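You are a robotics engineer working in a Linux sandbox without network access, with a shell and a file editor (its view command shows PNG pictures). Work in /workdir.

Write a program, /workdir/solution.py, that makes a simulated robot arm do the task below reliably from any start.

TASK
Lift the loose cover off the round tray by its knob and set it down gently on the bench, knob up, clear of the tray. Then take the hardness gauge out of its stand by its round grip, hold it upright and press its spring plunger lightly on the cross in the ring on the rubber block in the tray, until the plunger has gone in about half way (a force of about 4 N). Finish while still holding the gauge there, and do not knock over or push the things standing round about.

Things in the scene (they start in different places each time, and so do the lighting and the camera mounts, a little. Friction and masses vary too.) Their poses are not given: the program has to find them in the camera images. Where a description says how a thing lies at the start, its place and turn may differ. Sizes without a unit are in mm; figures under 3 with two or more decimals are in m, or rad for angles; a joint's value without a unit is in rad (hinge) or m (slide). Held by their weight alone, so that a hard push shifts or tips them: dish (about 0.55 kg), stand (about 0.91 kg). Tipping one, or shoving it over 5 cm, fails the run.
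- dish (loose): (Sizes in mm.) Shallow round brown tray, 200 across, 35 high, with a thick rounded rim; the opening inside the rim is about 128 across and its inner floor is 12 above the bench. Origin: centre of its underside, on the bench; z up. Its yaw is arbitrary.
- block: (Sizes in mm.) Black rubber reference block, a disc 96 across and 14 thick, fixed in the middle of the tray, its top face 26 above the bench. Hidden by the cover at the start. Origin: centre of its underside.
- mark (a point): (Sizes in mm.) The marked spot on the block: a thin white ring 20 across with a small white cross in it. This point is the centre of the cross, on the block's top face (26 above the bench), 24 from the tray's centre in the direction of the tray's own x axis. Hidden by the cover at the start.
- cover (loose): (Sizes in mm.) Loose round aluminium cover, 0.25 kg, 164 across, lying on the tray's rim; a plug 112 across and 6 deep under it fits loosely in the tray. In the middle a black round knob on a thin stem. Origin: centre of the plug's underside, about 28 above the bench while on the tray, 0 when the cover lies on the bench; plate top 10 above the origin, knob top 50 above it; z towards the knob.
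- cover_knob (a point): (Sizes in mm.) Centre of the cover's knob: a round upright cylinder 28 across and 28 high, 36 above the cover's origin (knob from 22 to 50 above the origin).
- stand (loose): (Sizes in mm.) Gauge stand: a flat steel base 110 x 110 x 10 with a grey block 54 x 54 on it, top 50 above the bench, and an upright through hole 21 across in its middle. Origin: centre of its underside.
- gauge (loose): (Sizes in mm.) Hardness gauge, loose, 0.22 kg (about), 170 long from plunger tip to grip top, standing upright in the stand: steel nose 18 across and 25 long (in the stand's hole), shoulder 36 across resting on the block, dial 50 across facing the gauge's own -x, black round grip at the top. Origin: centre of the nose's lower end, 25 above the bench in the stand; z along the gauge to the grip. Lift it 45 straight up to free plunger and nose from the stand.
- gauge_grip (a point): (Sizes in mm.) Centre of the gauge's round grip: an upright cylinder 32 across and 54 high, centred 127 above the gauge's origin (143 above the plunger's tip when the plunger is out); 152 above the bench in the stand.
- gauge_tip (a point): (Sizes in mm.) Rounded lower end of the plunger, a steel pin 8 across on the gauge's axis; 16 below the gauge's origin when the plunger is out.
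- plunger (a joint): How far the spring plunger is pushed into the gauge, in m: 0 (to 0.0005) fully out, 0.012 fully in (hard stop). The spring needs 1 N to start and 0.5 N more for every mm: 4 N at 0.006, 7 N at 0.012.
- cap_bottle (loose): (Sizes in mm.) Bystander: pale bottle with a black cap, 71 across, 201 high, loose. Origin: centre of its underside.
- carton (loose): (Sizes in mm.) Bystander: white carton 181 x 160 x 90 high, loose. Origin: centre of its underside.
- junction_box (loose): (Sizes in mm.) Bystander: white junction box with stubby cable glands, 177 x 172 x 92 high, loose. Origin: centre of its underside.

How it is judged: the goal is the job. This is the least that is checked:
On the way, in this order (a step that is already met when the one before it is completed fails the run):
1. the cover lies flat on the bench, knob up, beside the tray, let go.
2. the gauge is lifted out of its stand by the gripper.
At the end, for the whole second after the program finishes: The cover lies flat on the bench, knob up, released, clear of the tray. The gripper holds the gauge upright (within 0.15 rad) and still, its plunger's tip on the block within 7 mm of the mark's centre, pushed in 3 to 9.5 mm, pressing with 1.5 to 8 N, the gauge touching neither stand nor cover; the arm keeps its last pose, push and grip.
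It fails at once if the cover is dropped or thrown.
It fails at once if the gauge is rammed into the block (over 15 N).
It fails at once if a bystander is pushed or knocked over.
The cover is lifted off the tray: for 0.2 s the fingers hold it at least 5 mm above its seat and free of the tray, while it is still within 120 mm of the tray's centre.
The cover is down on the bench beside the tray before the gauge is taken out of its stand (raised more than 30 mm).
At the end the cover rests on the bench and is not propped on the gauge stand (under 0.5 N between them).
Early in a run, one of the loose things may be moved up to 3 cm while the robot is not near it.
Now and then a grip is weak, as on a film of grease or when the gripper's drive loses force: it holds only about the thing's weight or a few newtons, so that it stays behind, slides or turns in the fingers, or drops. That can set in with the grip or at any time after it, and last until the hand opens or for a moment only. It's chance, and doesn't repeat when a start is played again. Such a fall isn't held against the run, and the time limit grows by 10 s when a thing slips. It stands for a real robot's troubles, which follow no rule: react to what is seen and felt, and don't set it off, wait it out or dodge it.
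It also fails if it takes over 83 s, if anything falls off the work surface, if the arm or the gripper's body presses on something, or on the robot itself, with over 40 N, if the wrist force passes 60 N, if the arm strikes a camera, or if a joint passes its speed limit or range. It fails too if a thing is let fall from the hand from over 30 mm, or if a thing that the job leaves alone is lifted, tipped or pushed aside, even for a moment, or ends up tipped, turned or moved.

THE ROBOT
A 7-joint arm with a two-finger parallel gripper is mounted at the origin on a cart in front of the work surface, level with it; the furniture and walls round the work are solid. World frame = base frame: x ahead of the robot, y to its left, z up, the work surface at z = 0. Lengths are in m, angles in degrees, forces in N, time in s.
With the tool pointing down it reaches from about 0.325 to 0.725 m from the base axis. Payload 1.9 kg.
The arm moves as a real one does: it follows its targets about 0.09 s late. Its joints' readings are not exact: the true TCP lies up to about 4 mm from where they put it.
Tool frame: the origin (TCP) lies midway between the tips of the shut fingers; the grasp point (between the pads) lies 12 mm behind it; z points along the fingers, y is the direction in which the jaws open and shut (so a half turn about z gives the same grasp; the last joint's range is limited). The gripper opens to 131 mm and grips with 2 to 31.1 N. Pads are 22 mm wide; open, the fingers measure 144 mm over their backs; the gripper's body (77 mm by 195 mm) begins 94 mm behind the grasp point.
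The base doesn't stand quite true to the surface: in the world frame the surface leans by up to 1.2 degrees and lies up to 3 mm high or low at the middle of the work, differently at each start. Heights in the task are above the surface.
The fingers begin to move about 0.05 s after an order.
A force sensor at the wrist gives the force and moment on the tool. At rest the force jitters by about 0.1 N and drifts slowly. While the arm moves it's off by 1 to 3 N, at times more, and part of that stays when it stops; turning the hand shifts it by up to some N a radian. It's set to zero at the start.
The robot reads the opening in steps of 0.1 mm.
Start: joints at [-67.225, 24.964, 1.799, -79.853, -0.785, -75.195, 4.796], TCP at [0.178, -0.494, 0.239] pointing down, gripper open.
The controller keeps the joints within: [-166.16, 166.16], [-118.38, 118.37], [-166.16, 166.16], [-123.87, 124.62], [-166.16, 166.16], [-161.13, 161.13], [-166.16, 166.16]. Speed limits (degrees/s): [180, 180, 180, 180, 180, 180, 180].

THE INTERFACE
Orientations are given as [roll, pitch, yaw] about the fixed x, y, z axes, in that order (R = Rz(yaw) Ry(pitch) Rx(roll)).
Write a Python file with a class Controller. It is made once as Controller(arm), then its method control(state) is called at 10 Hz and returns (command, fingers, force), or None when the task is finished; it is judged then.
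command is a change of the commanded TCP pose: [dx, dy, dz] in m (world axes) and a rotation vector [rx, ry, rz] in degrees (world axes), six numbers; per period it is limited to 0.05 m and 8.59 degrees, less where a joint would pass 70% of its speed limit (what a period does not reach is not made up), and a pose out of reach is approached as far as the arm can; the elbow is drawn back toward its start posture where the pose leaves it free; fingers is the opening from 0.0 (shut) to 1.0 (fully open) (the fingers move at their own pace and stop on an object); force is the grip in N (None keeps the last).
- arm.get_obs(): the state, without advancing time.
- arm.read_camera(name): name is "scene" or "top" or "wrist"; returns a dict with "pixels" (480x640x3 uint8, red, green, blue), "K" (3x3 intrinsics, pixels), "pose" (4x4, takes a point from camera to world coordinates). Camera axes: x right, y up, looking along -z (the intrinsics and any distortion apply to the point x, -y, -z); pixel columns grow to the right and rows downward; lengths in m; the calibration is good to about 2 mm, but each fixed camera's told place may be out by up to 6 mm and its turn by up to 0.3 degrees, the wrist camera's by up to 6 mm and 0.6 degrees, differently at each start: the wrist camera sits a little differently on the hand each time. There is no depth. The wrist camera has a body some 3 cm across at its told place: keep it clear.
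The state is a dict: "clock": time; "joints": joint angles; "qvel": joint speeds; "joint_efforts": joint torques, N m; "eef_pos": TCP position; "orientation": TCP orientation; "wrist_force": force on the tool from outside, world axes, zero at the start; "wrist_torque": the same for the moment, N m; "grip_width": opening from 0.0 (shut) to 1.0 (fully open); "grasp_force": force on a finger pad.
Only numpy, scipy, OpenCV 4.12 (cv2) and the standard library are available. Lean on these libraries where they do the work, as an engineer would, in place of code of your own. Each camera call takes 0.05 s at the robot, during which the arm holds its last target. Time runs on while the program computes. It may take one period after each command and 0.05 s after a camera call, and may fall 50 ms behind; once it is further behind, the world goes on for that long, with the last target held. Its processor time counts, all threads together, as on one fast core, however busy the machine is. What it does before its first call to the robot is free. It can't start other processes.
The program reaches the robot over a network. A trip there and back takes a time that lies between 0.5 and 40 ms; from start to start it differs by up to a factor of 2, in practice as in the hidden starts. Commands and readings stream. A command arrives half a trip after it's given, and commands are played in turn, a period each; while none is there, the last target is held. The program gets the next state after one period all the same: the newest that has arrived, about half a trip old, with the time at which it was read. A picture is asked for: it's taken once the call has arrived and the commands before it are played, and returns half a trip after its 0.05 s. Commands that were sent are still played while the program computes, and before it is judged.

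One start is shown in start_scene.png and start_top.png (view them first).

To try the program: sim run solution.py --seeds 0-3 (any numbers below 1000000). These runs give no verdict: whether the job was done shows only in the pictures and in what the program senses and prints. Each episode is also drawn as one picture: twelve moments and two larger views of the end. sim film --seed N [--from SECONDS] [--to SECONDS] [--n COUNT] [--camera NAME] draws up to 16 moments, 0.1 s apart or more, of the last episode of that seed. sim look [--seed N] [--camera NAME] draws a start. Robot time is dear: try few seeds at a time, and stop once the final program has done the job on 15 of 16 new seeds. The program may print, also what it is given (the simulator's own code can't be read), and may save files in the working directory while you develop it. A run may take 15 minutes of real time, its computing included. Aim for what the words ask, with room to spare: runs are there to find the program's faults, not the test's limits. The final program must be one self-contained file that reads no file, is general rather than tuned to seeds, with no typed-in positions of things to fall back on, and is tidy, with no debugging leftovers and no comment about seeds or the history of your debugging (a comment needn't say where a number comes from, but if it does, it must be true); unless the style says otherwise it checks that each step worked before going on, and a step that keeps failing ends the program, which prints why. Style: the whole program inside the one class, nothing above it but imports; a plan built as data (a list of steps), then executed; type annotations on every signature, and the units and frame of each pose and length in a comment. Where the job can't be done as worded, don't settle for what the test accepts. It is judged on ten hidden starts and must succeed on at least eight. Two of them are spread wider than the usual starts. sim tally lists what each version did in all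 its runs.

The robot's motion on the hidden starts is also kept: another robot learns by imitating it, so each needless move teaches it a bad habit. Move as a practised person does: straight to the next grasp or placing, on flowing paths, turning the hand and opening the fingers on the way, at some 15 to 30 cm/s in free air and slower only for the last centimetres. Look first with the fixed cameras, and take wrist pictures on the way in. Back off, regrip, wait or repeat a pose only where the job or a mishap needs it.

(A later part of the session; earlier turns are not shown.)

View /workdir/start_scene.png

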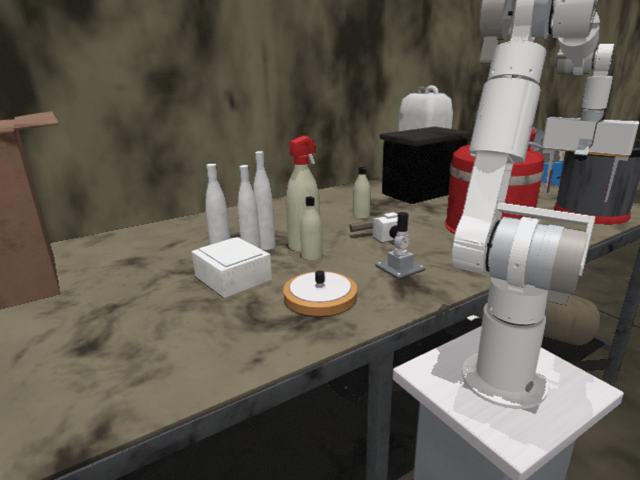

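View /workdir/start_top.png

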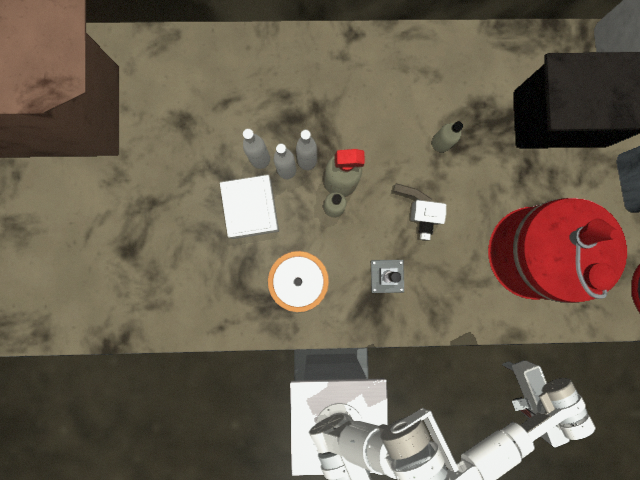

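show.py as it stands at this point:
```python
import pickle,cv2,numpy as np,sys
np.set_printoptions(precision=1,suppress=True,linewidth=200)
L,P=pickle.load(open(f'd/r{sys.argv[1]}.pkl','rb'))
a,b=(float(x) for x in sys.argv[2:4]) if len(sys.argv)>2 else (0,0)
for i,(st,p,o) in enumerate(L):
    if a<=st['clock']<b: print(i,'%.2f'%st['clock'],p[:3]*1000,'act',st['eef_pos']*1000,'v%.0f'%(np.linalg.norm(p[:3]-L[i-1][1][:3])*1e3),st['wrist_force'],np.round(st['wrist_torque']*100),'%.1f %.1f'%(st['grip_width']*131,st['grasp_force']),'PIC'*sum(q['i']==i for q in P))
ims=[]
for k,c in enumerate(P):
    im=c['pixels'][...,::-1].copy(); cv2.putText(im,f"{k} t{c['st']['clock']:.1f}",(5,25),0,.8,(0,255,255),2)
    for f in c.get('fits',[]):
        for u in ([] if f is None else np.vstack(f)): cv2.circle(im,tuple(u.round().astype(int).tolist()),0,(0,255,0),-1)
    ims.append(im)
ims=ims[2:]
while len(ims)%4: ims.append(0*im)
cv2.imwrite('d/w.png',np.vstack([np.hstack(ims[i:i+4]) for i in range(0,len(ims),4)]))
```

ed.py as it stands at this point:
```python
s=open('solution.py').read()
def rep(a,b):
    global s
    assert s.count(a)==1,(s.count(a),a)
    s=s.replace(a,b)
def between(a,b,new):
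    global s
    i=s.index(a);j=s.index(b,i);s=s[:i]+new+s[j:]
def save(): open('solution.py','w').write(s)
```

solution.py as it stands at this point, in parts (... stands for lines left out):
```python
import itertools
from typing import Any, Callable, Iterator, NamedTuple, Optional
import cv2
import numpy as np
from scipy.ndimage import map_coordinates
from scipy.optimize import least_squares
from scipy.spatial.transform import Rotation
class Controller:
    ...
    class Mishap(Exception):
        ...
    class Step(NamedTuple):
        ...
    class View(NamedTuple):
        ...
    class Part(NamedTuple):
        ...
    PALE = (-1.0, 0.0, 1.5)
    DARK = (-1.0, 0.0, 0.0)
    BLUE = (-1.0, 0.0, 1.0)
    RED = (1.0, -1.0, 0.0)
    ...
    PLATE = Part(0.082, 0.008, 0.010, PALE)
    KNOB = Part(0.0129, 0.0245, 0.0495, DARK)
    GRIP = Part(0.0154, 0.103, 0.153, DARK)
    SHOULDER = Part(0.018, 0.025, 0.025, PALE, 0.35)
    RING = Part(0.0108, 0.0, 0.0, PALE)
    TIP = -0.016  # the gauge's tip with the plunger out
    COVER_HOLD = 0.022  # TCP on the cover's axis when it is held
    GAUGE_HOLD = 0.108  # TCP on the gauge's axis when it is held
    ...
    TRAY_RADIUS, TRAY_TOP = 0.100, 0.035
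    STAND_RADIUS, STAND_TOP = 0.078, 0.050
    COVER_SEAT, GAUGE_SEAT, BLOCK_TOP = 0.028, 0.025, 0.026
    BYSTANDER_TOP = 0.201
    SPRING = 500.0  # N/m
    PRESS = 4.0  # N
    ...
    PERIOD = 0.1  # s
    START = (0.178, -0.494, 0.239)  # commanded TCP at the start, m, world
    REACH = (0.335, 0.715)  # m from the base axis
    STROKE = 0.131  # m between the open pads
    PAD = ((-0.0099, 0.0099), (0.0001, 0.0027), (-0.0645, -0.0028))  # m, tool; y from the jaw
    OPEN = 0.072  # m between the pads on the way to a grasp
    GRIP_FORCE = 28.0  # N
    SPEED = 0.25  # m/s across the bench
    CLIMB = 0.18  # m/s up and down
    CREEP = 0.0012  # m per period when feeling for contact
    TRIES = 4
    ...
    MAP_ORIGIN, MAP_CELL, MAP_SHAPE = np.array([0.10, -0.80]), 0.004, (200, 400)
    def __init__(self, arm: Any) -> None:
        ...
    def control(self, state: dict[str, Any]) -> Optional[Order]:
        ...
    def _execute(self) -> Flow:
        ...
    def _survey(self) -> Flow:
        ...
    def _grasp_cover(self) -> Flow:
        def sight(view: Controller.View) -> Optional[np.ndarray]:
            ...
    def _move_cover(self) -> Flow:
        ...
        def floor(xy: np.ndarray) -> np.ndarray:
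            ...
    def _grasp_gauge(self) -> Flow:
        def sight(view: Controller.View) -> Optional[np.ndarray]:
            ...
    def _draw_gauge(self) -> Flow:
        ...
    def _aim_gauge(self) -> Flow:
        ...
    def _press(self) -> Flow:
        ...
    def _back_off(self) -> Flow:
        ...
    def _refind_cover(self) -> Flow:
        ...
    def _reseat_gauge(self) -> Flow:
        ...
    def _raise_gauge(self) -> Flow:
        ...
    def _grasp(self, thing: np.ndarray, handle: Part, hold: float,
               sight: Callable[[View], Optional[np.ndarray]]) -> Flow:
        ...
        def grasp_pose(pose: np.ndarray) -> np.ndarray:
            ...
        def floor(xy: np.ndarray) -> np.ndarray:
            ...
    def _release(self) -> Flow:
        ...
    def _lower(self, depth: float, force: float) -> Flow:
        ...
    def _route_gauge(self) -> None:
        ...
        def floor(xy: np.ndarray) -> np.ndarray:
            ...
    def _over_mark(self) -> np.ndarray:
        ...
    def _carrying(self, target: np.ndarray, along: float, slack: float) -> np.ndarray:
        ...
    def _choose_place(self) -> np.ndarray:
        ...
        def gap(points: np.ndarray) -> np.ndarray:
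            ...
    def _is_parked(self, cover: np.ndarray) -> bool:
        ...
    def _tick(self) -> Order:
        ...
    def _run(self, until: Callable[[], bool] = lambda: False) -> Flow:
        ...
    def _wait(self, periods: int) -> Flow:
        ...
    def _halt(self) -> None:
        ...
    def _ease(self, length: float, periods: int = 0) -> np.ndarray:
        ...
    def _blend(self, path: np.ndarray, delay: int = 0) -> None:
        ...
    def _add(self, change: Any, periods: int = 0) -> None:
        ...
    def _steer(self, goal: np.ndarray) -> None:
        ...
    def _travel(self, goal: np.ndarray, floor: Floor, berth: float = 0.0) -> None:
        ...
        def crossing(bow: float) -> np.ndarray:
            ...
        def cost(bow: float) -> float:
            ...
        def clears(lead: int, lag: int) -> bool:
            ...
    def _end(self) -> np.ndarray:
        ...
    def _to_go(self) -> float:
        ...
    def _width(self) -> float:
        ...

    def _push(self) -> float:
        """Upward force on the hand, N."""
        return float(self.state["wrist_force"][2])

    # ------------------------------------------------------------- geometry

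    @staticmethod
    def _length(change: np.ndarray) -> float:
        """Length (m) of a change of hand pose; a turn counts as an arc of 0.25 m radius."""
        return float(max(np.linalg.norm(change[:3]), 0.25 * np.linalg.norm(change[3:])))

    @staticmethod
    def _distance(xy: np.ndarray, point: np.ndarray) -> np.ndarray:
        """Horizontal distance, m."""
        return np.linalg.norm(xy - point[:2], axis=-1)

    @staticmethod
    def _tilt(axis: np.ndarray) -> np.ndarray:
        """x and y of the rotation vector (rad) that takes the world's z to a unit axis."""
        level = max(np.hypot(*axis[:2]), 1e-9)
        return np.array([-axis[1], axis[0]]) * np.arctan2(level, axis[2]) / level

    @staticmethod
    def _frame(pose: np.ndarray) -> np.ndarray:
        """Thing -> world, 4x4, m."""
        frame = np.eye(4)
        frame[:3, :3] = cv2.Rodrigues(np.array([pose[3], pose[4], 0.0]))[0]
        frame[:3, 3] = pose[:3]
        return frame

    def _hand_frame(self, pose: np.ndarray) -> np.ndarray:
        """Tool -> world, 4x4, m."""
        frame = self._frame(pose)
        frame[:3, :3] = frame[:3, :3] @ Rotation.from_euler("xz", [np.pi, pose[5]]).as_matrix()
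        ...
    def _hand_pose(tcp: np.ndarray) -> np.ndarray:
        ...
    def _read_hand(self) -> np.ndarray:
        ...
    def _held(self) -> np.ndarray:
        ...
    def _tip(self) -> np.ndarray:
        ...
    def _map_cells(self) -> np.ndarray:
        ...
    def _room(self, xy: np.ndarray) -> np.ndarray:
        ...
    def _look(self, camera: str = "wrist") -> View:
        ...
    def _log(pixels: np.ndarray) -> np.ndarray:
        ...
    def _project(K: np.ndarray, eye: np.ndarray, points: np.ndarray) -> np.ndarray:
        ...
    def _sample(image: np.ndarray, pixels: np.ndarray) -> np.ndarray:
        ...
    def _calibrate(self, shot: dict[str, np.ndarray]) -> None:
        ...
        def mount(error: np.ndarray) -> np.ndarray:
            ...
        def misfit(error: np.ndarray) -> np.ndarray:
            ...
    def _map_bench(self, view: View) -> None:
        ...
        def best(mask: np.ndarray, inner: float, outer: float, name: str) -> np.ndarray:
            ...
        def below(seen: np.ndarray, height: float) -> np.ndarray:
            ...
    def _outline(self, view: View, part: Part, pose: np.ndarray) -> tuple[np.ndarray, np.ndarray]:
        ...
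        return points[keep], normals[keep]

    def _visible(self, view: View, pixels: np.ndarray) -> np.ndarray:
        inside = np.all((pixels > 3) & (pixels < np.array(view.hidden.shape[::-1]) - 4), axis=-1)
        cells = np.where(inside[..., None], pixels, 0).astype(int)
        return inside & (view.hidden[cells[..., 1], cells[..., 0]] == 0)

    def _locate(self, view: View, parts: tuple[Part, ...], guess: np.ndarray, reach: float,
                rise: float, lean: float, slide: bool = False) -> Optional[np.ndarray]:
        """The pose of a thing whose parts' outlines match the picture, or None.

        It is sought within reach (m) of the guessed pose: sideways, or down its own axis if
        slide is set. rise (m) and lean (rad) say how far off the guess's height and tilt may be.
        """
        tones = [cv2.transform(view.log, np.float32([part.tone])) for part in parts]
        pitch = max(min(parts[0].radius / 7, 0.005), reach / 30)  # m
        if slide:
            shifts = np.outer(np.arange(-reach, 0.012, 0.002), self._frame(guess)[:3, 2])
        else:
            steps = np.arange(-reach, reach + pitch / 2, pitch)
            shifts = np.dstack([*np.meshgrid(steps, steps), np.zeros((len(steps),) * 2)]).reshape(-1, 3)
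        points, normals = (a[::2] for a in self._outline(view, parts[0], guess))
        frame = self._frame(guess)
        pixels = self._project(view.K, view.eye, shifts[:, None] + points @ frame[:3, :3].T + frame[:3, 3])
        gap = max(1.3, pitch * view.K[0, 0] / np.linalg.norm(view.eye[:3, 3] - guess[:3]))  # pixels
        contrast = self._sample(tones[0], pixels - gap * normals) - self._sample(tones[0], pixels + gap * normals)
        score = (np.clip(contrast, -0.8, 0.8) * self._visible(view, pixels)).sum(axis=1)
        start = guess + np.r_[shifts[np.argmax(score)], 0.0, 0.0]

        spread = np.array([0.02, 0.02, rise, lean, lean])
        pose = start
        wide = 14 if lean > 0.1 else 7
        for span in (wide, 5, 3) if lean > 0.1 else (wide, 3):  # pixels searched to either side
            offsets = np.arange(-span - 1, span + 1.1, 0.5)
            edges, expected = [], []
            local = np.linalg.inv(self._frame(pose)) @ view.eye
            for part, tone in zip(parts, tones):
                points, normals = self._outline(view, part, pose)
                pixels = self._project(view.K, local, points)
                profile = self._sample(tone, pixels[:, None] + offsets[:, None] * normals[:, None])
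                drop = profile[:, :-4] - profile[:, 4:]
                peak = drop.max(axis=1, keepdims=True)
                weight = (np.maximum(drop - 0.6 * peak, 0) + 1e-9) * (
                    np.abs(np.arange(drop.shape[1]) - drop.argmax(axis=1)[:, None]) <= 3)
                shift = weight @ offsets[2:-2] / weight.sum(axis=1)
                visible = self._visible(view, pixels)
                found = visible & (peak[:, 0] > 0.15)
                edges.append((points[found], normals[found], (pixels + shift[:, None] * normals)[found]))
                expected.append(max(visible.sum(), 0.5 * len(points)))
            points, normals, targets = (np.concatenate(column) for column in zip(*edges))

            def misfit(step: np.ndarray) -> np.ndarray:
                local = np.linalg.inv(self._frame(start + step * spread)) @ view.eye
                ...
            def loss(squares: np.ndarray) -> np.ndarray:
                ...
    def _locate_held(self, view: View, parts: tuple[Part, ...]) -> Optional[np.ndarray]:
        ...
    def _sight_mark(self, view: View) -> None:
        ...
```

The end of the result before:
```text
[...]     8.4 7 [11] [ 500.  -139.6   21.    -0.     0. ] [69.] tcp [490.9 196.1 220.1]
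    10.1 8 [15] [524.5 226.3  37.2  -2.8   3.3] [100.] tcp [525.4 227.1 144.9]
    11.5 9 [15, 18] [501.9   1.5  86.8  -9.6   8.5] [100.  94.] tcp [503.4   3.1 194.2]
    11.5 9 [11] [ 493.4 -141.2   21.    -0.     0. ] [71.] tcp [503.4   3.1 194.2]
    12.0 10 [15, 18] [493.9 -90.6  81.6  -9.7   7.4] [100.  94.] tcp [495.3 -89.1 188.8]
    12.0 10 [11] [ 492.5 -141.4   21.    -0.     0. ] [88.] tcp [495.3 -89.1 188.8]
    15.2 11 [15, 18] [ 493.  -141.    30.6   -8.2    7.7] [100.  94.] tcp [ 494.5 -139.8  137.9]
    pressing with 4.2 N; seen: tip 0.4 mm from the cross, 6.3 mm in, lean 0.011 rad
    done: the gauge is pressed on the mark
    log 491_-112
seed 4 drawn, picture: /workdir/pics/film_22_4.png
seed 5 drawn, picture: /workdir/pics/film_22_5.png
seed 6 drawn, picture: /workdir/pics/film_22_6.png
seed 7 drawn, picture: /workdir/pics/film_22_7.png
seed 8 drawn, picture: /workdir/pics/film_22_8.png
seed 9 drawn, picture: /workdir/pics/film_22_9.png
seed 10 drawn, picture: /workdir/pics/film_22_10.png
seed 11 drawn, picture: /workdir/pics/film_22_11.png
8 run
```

```bash
cd /workdir; python3 show.py 491_-112 11.9 16
```

View /workdir/d/w.png

View /workdir/pics/film_22_11.png

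```text
112 11.97 [ 493.7 -111.2  172.5] act [495.7 -83.8 190.3] v13 [ 0.   1.3 -1. ] [ 2. -3. -0.] 31.4 27.9 PIC
113 12.15 [ 493.8 -115.6  162.5] act [ 493.2 -104.4  181.6] v11 [-0.5  0.5 -0.7] [ 1. 18. -0.] 31.4 27.9 
114 12.25 [ 494.  -122.2  155.1] act [ 496.2 -108.1  173.8] v10 [ 1.8  0.3 -1.9] [  2. -14.   1.] 31.4 27.9 
115 12.35 [ 494.2 -129.3  151.7] act [ 492.8 -115.4  162.1] v8 [ 0.1 -0.5 -1.9] [-2.  9.  0.] 31.4 27.9 
116 12.45 [ 494.4 -135.9  151.2] act [ 494.2 -120.5  154.7] v7 [ 0.4  0.8 -2. ] [ 5. -5.  1.] 31.4 27.9 
117 12.55 [ 494.5 -139.4  151.2] act [ 493.6 -128.7  151. ] v4 [ 0.  -0.6 -1.7] [-3. -3.  0.] 31.4 27.9 
118 12.65 [ 494.5 -139.9  151.2] act [ 493.7 -135.3  150.2] v0 [ 0.1  0.4 -2.5] [-3. -2. -0.] 31.4 27.9 
119 12.75 [ 494.5 -139.9  150. ] act [ 494.5 -139.5  150.8] v1 [ 0.7 -0.2 -2.2] [-3. -3.  0.] 31.4 27.9 
120 12.85 [ 494.5 -139.9  148.8] act [ 494.5 -139.7  150.5] v1 [ 0.4  0.4 -2.4] [0. 2. 0.] 31.4 27.9 
121 12.95 [ 494.5 -139.9  147.6] act [ 495.  -139.3  149.8] v1 [ 0.5  0.2 -2.1] [ 3. -1.  1.] 31.4 27.9 
122 13.05 [ 494.5 -139.9  146.4] act [ 494.6 -139.5  148.4] v1 [ 1.1 -0.1 -2.1] [ 0.  2. -0.] 31.4 27.9 
123 13.15 [ 494.5 -139.9  145.2] act [ 494.6 -139.6  147.3] v1 [ 0.7  0.2 -1.7] [ 0. -1.  0.] 31.4 27.9 
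124 13.25 [ 494.5 -139.9  144. ] act [ 494.5 -139.6  146.2] v1 [-0.1  0.4 -1.8] [1. 1. 1.] 31.4 27.9 
125 13.35 [ 494.5 -139.9  142.8] act [ 494.6 -139.8  145.1] v1 [ 0.6  0.2 -2.3] [ 1. -1.  1.] 31.4 27.9 
126 13.45 [ 494.5 -139.9  141.6] act [ 494.5 -139.8  143.9] v1 [ 0.7  0.7 -1.2] [4. 2. 0.] 31.4 27.9 
127 13.55 [ 494.5 -139.9  140.4] act [ 494.6 -139.8  142.9] v1 [ 0.2  0.2 -0.2] [ 7.  6. -0.] 31.4 27.9 
128 13.65 [ 494.5 -139.9  139.2] act [ 494.6 -139.8  141.6] v1 [ 0.5  0.3 -0.1] [9. 7. 0.] 31.4 27.9 
129 13.75 [ 494.5 -139.9  138.4] act [ 494.6 -139.9  140.5] v1 [0.2 0.2 0.6] [10. 10.  1.] 31.4 27.9 
130 13.85 [ 494.5 -139.9  137.7] act [ 494.6 -139.9  139.3] v1 [0.4 0.5 0.8] [12. 11.  0.] 31.4 27.9 
131 13.95 [ 494.5 -139.9  137.3] act [ 494.6 -139.9  138.4] v0 [0.3 0.7 1.2] [12. 10.  0.] 31.4 27.9 
132 14.05 [ 494.5 -139.9  137.3] act [ 494.6 -139.9  137.7] v0 [-0.2  0.6  2. ] [13. 10.  0.] 31.4 27.9 
133 14.15 [ 494.5 -139.9  137.3] act [ 494.6 -139.9  137.2] v0 [0.3 0.4 2.1] [12.  9.  1.] 31.4 27.9 
134 14.25 [ 494.5 -139.9  137.7] act [ 494.6 -139.9  136.8] v0 [0.4 0.6 2.4] [12.  6.  1.] 31.4 27.9 
135 14.35 [ 494.5 -139.9  137.7] act [ 494.6 -139.9  136.5] v0 [0.4 0.8 2.4] [10.  2.  0.] 31.4 27.9 
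136 14.45 [ 494.5 -139.9  138.1] act [ 494.6 -139.9  136.8] v0 [0.3 0.6 2.6] [12.  5.  0.] 31.4 27.9 
137 14.55 [ 494.5 -139.9  138.2] act [ 494.6 -139.9  137. ] v0 [0.4 0.3 2.5] [10.  3.  1.] 31.4 27.9 
138 14.65 [ 494.5 -139.9  138.5] act [ 494.6 -139.9  137.4] v0 [0.6 0.7 2.5] [10.  3. -0.] 31.4 27.9 
139 14.75 [ 494.5 -139.9  138.5] act [ 494.5 -139.9  137.6] v0 [0.6 0.8 2.1] [8. 1. 0.] 31.4 27.9 
140 14.85 [ 494.5 -139.9  138.5] act [ 494.5 -139.8  137.9] v0 [0.3 0.5 2.3] [ 8. -0. -0.] 31.4 27.9 
141 14.95 [ 494.5 -139.9  138.5] act [ 494.5 -139.8  138. ] v0 [0.6 0.4 2.1] [ 7. -2.  0.] 31.4 27.9 
142 15.05 [ 494.5 -139.9  138.5] act [ 494.5 -139.8  138. ] v0 [0.6 0.3 2.1] [ 7. -2.  0.] 31.4 27.9 
143 15.15 [ 494.5 -139.9  138.5] act [ 494.5 -139.8  138. ] v0 [0.4 0.4 2.1] [ 7. -4.  0.] 31.4 27.9 PIC
```

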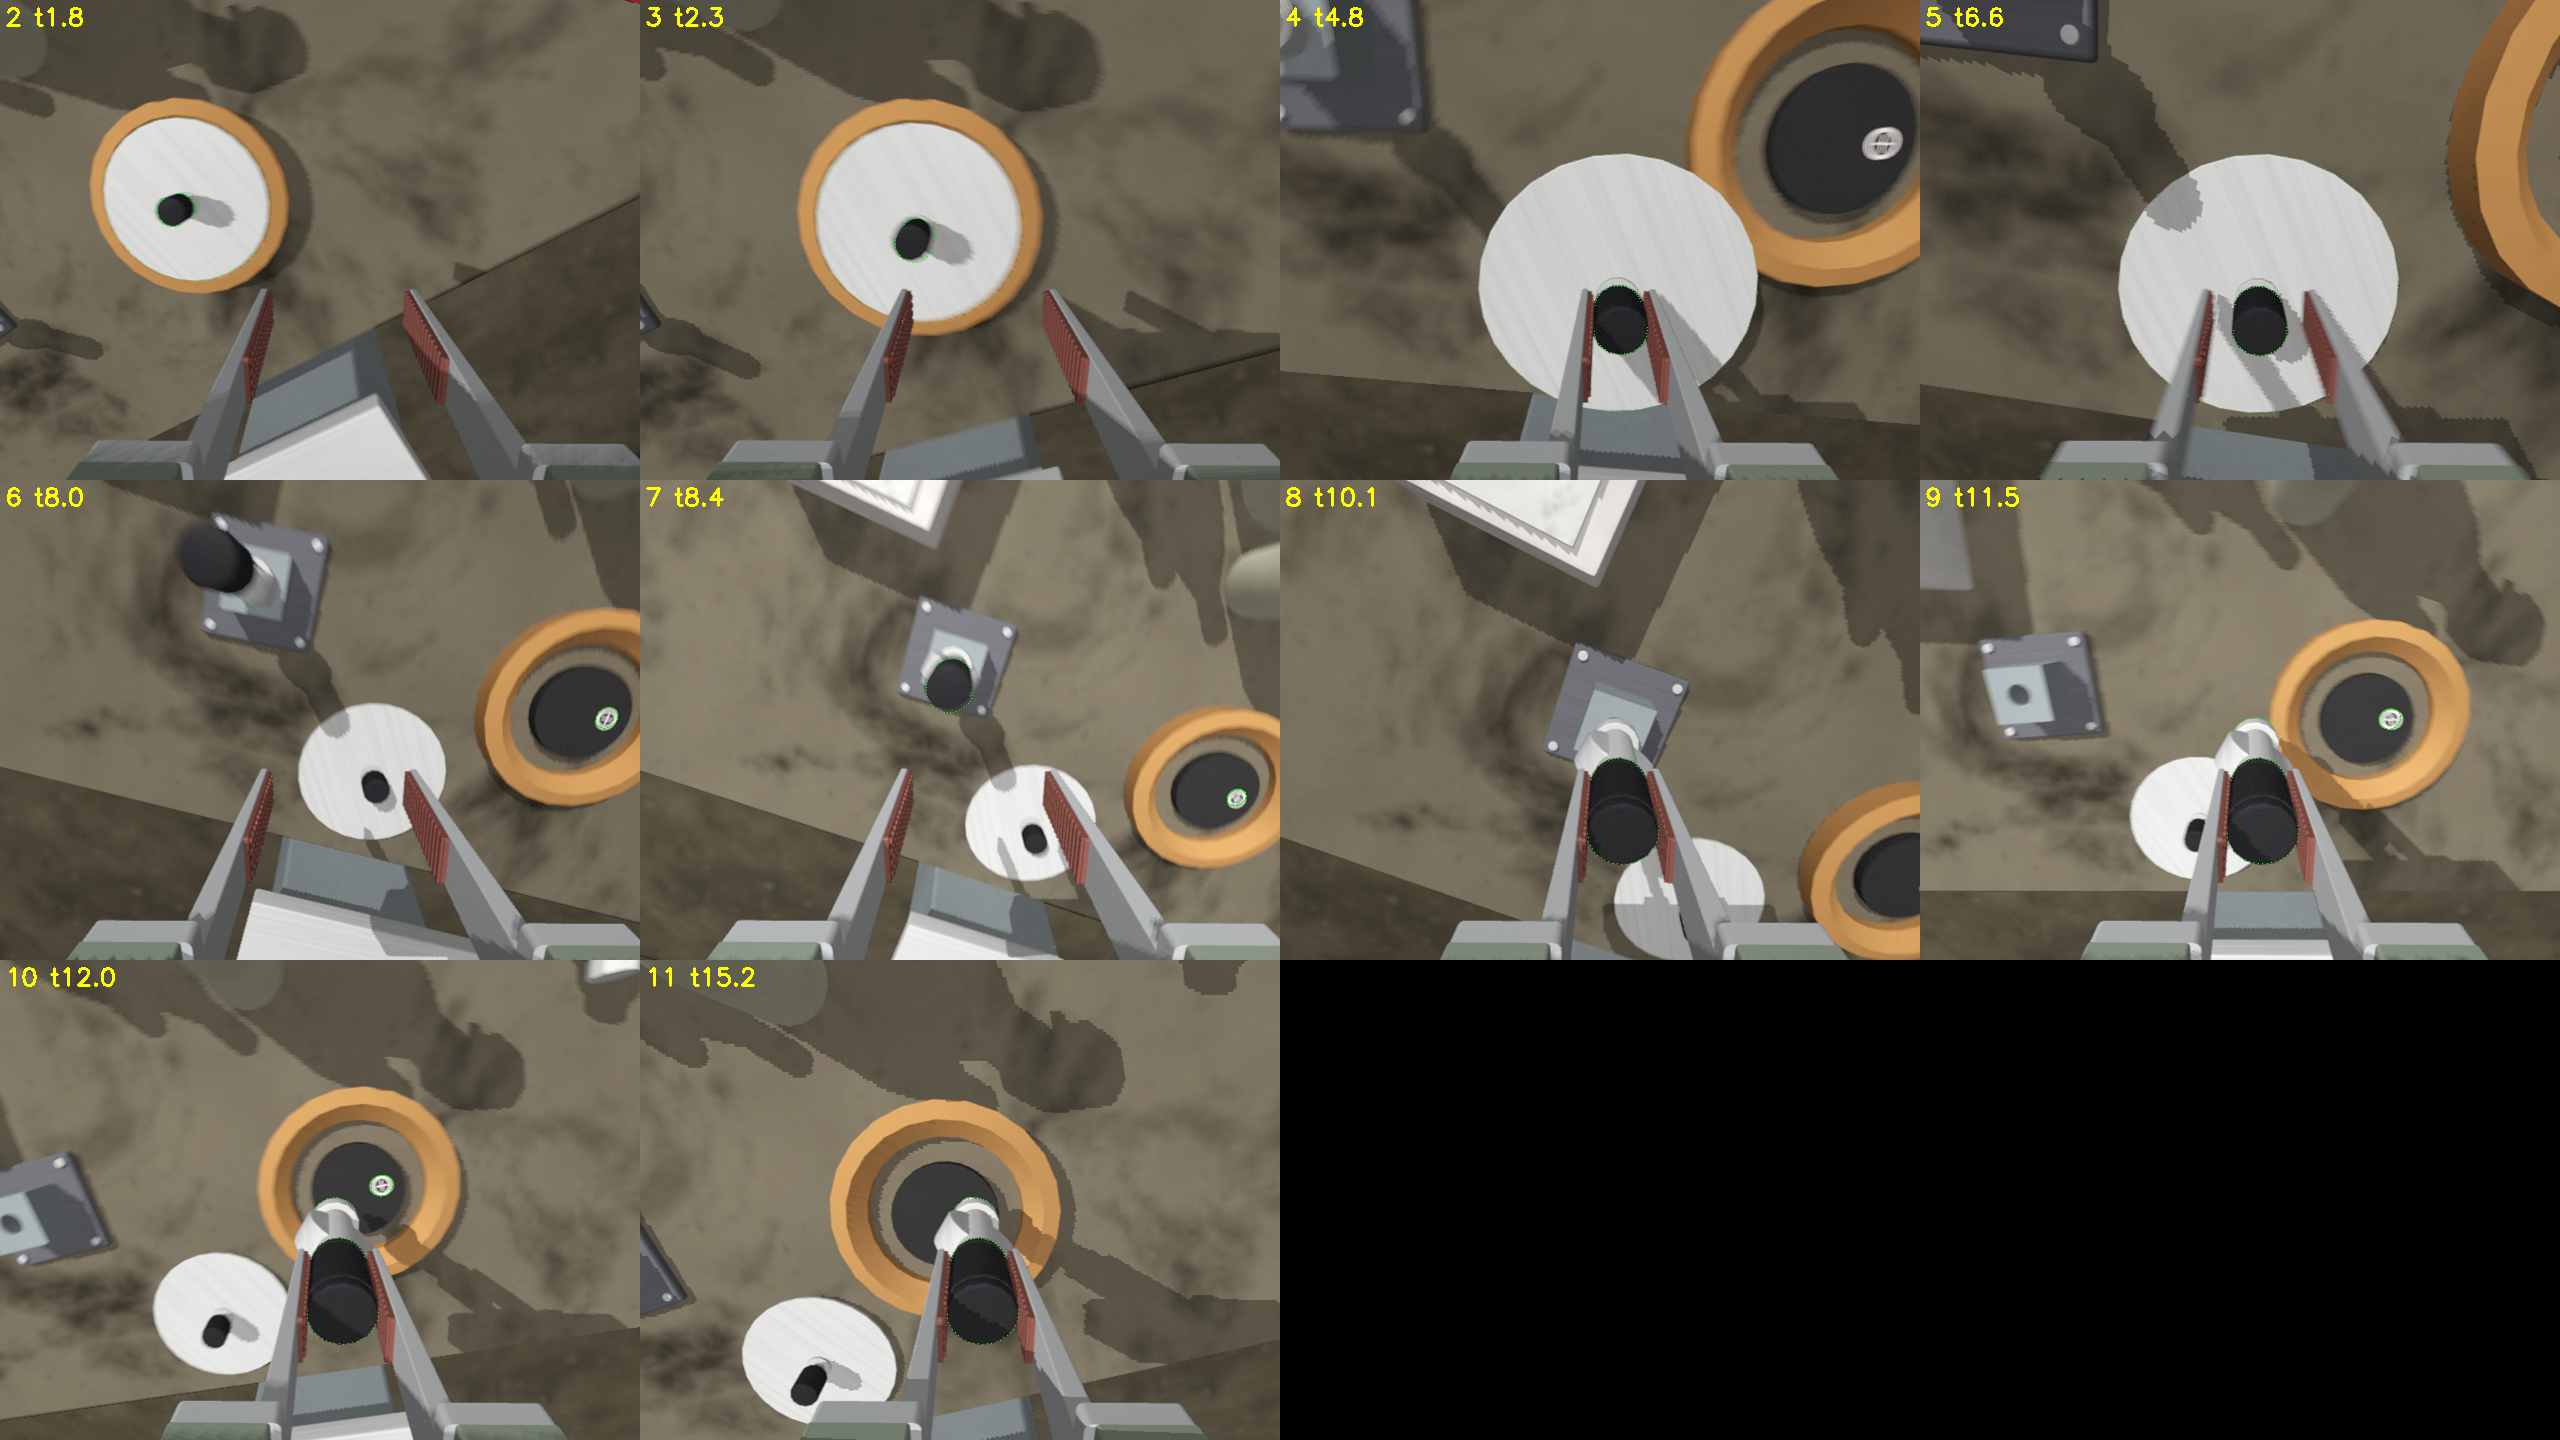

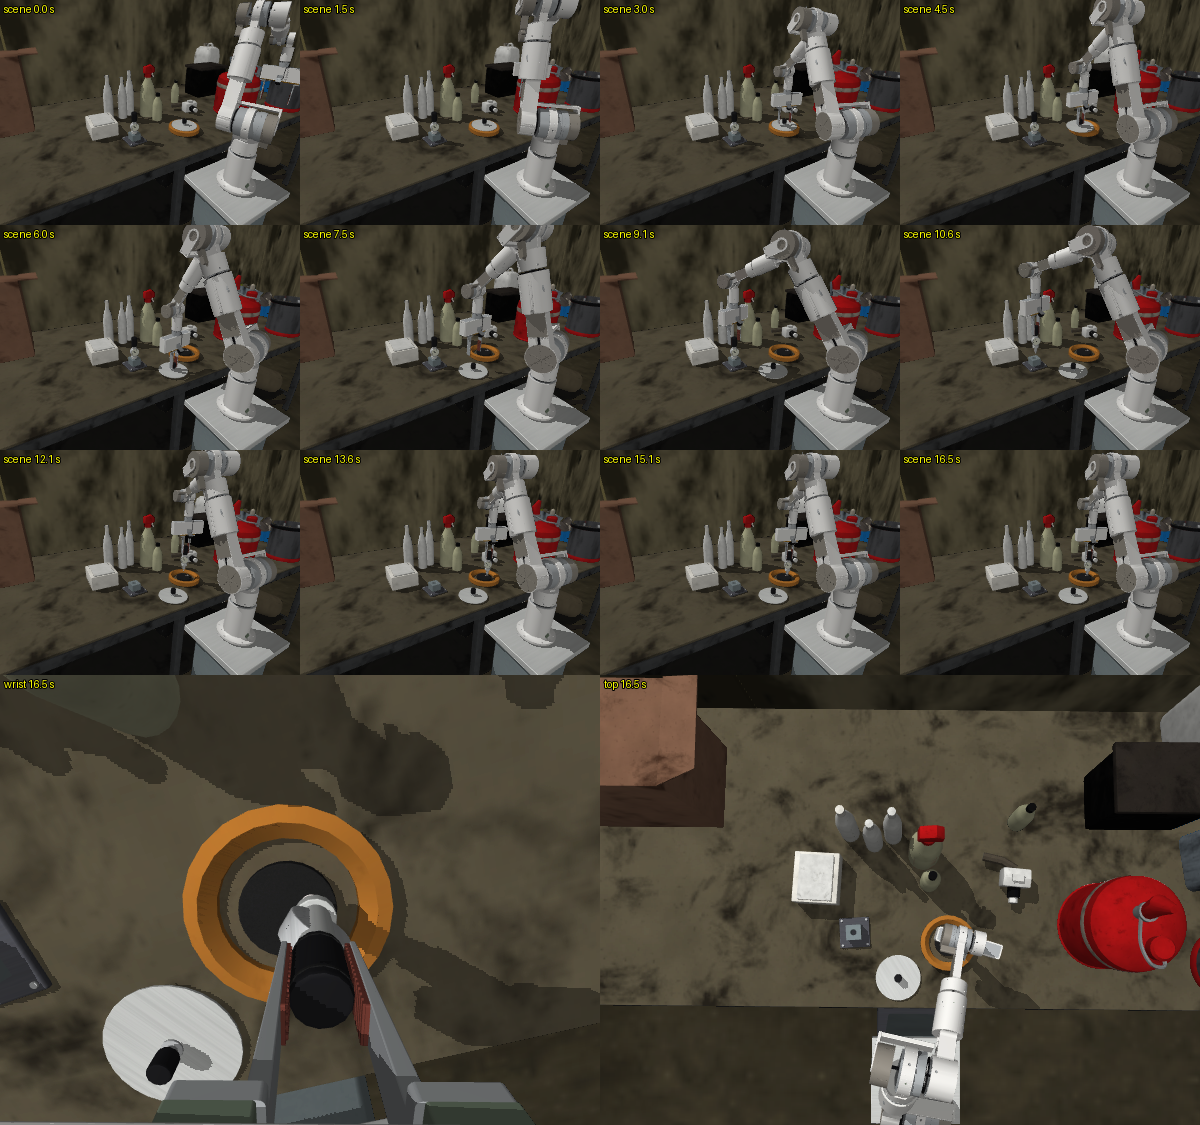

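```bash
cd /workdir; python3 - <<'E'
from ed import *
between("                profile = self._sample(tone,","                visible = self._visible(view, pixels)\n",
'''                lines = pixels[:, None] + offsets[:, None] * normals[:, None]
                shift, contrast = self._edges(self._sample(view.log, lines), part.tone)
                shift = offsets[0] + 0.5 * shift
''')
rep("found = visible & (peak[:, 0] > 0.15)","found = visible & (contrast > 0.12)")
rep("for part, tone in zip(parts, tones):","for part in parts:")
rep("tones = [cv2.transform(view.log, np.float32([part.tone])) for part in parts]","tone = cv2.transform(view.log, np.float32([parts[0].tone]))")
s0=None
rep("self._sample(tones[0], pixels - gap * normals) - self._sample(tones[0], pixels + gap * normals)","self._sample(tone, pixels - gap * normals) - self._sample(tone, pixels + gap * normals)")
rep("offsets = np.arange(-span - 1, span + 1.1, 0.5)","offsets = np.arange(-span - 2, span + 2.1, 0.5)")
rep('''    def _locate(self''','''    @staticmethod
    def _edges(profiles: np.ndarray, tone: tuple[float, float, float]) -> tuple[np.ndarray, np.ndarray]:
        """Where (in samples) the tone falls most along each log-colour profile, and by how much.

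        The edge is picked by tone, which shadows change little, and then centred on the
        plain brightness, which motion blur spreads evenly.
        """
        tones = profiles @ np.float32(tone)
        fall = tones[:, :-4] - tones[:, 4:]
        channel = int(np.argmax(np.abs(tone)))
        plain = np.sign(tone[channel]) * np.exp(profiles[..., channel])
        places = np.arange(fall.shape[1])
        near = np.abs(places - fall.argmax(axis=1)[:, None]) <= 7
        slope = (plain[:, :-4] - plain[:, 4:]) * near
        weight = np.maximum(slope - 0.4 * slope.max(axis=1, keepdims=True), 0) + 1e-6 * near
        return 2 + weight @ places / weight.sum(axis=1), fall.max(axis=1)

    def _locate(self''')
save()
E
cat > off4.py <<'E'
import pickle,cv2,numpy as np,glob,sys
from solution import Controller as C
np.set_printoptions(precision=1,suppress=True,linewidth=220)
class Arm:
    def read_camera(s,n): return s.d[n]
a=Arm()
exec(sys.argv[1] if len(sys.argv)>1 else '')
for f in sorted(glob.glob('d/r*.pkl')):
    L,P=pickle.load(open(f,'rb'))
    if len(P)!=12: continue
    a.d={p['name']:p for p in P[:2]}; c=C(a); c.state=P[0]['st']; list(c._survey())
    def V(k):
        a.d={'wrist':P[k]}; c.state=P[k]['st']; return c._look()
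    o=[]
    def rec(p): o.append('%5.1f %-9s'%(np.nan if p is None else p[2]*1e3,'/'.join('%d'%(x*100) for x in c.support)))
    for k in(2,3):
        p=c._locate(V(k),(c.PLATE,c.KNOB),c.cover,.05,.008,.008);rec(p);c.cover=p
    c.tray=p[:3]-[0,0,.028]; o.append('G')
    for k in(6,7):
        p=c._locate(V(k),(c.GRIP,),c.gauge,.05,.008,.001);rec(p)
    c.in_hand=P[8]['in_hand'].copy(); o.append('H')
    for k in(9,10,11):
        v=V(k);p=c._locate_held(v,(c.GRIP,c.SHOULDER));o.append('%s %-8s'%((c.in_hand@[0,0,-.016,1])[:3]*1e3,'/'.join('%d'%(x*100) for x in c.support)))
    z=np.array([l[0]['eef_pos'][2] for l in L]);F=np.array([l[0]['wrist_force'][2] for l in L])
    i=P[10]['i'];b=np.median(F[i+6:i+11]);car=np.median(F[P[8]['i']:i])
    dv=(c.tray[2]+.026-c._tip()[2])*1e3; df=(F[-4:].mean()-b-1)*2
    M=[]
    for k in(4,5,6,7,9,10):
        c.mark=None;c._sight_mark(V(k));M.append('%d'%(c.support[0]*100)+('' if c.mark is None else str(c.mark[:2]*1e3)))
    print(f[3:-4],*o,'depth v %.1f f %.1f base %.1f car %.1f'%(dv,df,b,car));print('      ',*M)
E
python3 off4.py; python3 off4.py "C.GRIP=C.GRIP._replace(radius=.0157,low=.1025);C.KNOB=C.KNOB._replace(radius=.0133);C.RING=C.RING._replace(radius=.0103)"
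```

```text
420_-112  26.7 100/93     27.0 100/100   G  24.4 100        22.6 100       H [ -2.   -0.8 116.7] 100/88   [ -1.6  -0.7 116.6] 100/83   [ -1.7  -0.7 116.6] 100/89   depth v 3.9 f 6.7 base -3.0 car -3.0
       100[ 404.6 -128.4] 26 100[ 407.  -133.4] 100[ 407.7 -134.9] 100[ 407.  -132.7] 79
445_259  23.4 100/100    24.0 100/97    G  20.1 95         18.3 100       H [ -2.3  -0.3 113.6] 100/100  [ -2.1  -0.4 113.6] 100/100  [ -1.9  -0.3 113.7] 100/100  depth v 2.7 f 5.4 base -2.7 car -2.8
       100[428.1 278.6] 20 100[424.6 281.9] 100[423.6 282. ] 100[428.4 279.1] 100[430.3 278.1]
491_-112  19.8 100/95     21.7 97/66     G  20.0 64         15.7 85        H [ -2.2   1.1 121.5] 100/78   [ -2.    1.3 121.5] 100/94   [ -1.8   1.1 121.6] 100/94   depth v 3.3 f 6.8 base -2.2 car -2.3
       68 33 87[ 498.4 -141.6] 77 79 100[ 492.2 -141.4]
491_-249  25.6 100/95     26.4 100/87    G  20.8 100        19.7 87        H [ -3.8  -0.6 115.8] 93/47    [ -4.   -0.4 114.5] 100/66   [ -3.7  -0.6 115.2] 96/94    depth v 0.5 f 3.4 base -1.5 car -3.0
       100[ 466.8 -255.4] 0 41 41 100[ 467.2 -255.9] 81[ 466.1 -253.6]
495_-212  19.0 100/87     19.3 100/89    G  26.0 100        26.0 100       H [  0.7  -0.5 119.7] 100/61   [  1.2   0.2 119.4] 100/88   [  0.6   0.  119.2] 100/100  depth v 3.2 f 6.0 base -2.4 car -2.9
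       87[ 489.4 -238.7] 33 18 0 100[ 488.9 -237.5] 79
497_-56  27.9 100/93     28.3 100/75    G  27.6 100        26.4 95        H [ -5.    0.2 117.1] 100/84   [ -4.5  -0.1 116.7] 100/77   [ -4.4   0.  117. ] 100/84   depth v 1.2 f 5.3 base -2.3 car -3.0
       100[477.1 -44.3] 37 100[479.7 -48.9] 100[480.8 -50.7] 100[478.8 -49.2] 100[477.7 -48.1]
503_-245  17.1 100/100    17.3 100/91    G  22.4 100        23.7 97        H [ -1.6  -1.7 116.2] 100/68   [ -0.5  -2.4 117. ] 100/78   [ -0.3  -2.2 117.3] 100/88   depth v 3.6 f 5.9 base -2.5 car -2.7
       94[ 504.7 -271.4] 33 100[ 506.  -271.5] 34 100[ 504.4 -268.9] 100[ 503.8 -267.8]
567_-225  24.8 100/100    25.3 100/97    G  27.6 100        24.8 100       H [ -4.   -0.5 115.5] 100/72   [ -3.1  -0.1 115.7] 100/78   [ -4.2   0.3 115. ] 93/78    depth v 2.6 f 5.7 base -2.7 car -3.1
       40 0 25 100[ 562.1 -250.8] 100[ 560.8 -250.2] 100[ 559.9 -249.3]
420_-112  26.2 100/100    26.7 100/100   G  20.8 100        18.9 100       H [ -2.4  -0.7 119.5] 100/88   [ -1.9  -0.6 119.7] 100/83   [ -2.   -0.6 119.8] 100/89   depth v 6.7 f 6.7 base -3.0 car -3.0
       100[ 404.5 -128.2] 25 100[ 406.9 -133.5] 100[ 407.6 -135.1] 100[ 406.9 -132.8] 81[ 406.4 -131. ]
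445_259  23.0 100/100    23.6 100/100   G  17.0 95         14.5 100       H [ -2.7  -0.4 116.4] 100/100  [ -2.3  -0.3 116.5] 100/100  [ -2.1  -0.3 116.6] 100/100  depth v 5.3 f 5.4 base -2.7 car -2.8
       100[427.9 278.8] 31 100[424.2 281.7] 100[423.2 282.5] 100[428.3 279.1] 100[430.2 278.1]
491_-112  19.4 100/79     21.4 91/60     G  16.1 64         12.7 77        H [ -2.6   1.1 124.4] 100/89   [ -2.3   1.4 124.6] 100/94   [ -2.2   1.1 124.6] 100/94   depth v 6.0 f 6.8 base -2.2 car -2.3
       64 0 66 64 66 72
491_-249  25.2 100/93     26.1 100/91    G  17.8 100        15.9 91        H [ -4.2  -0.1 118.6] 87/52    [ -4.4  -0.3 117.4] 100/66   [ -4.   -0.5 118.3] 96/94    depth v 3.2 f 3.4 base -1.5 car -3.0
       100[ 466.8 -255.6] 0 50 42 100[ 467.1 -256. ] 77
495_-212  18.6 100/91     19.0 100/100   G  23.1 100        22.4 100       H [ -1.7   1.6 120.6] 100/72   [  0.9   0.3 122.2] 100/88   [  0.4   0.1 122.4] 100/100  depth v 6.0 f 6.0 base -2.4 car -2.9
       100[ 489.7 -239.1] 33 27 0 100[ 488.9 -237.6] 79
497_-56  27.5 100/100    28.1 100/93    G  24.0 100        22.6 95        H [ -5.5   0.3 119.9] 100/84   [ -4.9   0.1 119.9] 100/83   [ -4.9   0.1 120.1] 100/84   depth v 4.0 f 5.3 base -2.3 car -3.0
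       100[477.4 -44.1] 37 100[479.8 -49. ] 100[480.9 -50.8] 100[478.8 -49.3] 100[477.7 -48.1]
503_-245  16.6 100/100    17.0 100/100   G  19.3 100        19.7 97        H [ -1.7  -1.9 119.2] 100/73   [ -0.7  -2.3 120.1] 100/84   [ -0.5  -2.2 120.5] 100/88   depth v 6.4 f 5.9 base -2.5 car -2.7
       100[ 504.5 -271. ] 33 100[ 505.9 -271.5] 31 100[ 504.3 -269. ] 100[ 503.8 -267.8]
567_-225  24.4 100/100    25.1 100/100   G  24.7 100        21.2 100       H [ -4.5  -0.3 118. ] 100/83   [ -3.6   0.1 118.5] 100/84   [ -4.5   0.3 118. ] 94/84    depth v 5.4 f 5.7 base -2.7 car -3.1
       20 0 29 100[ 562.2 -251. ] 100[ 560.8 -250.2] 100[ 559.9 -249.3]
```

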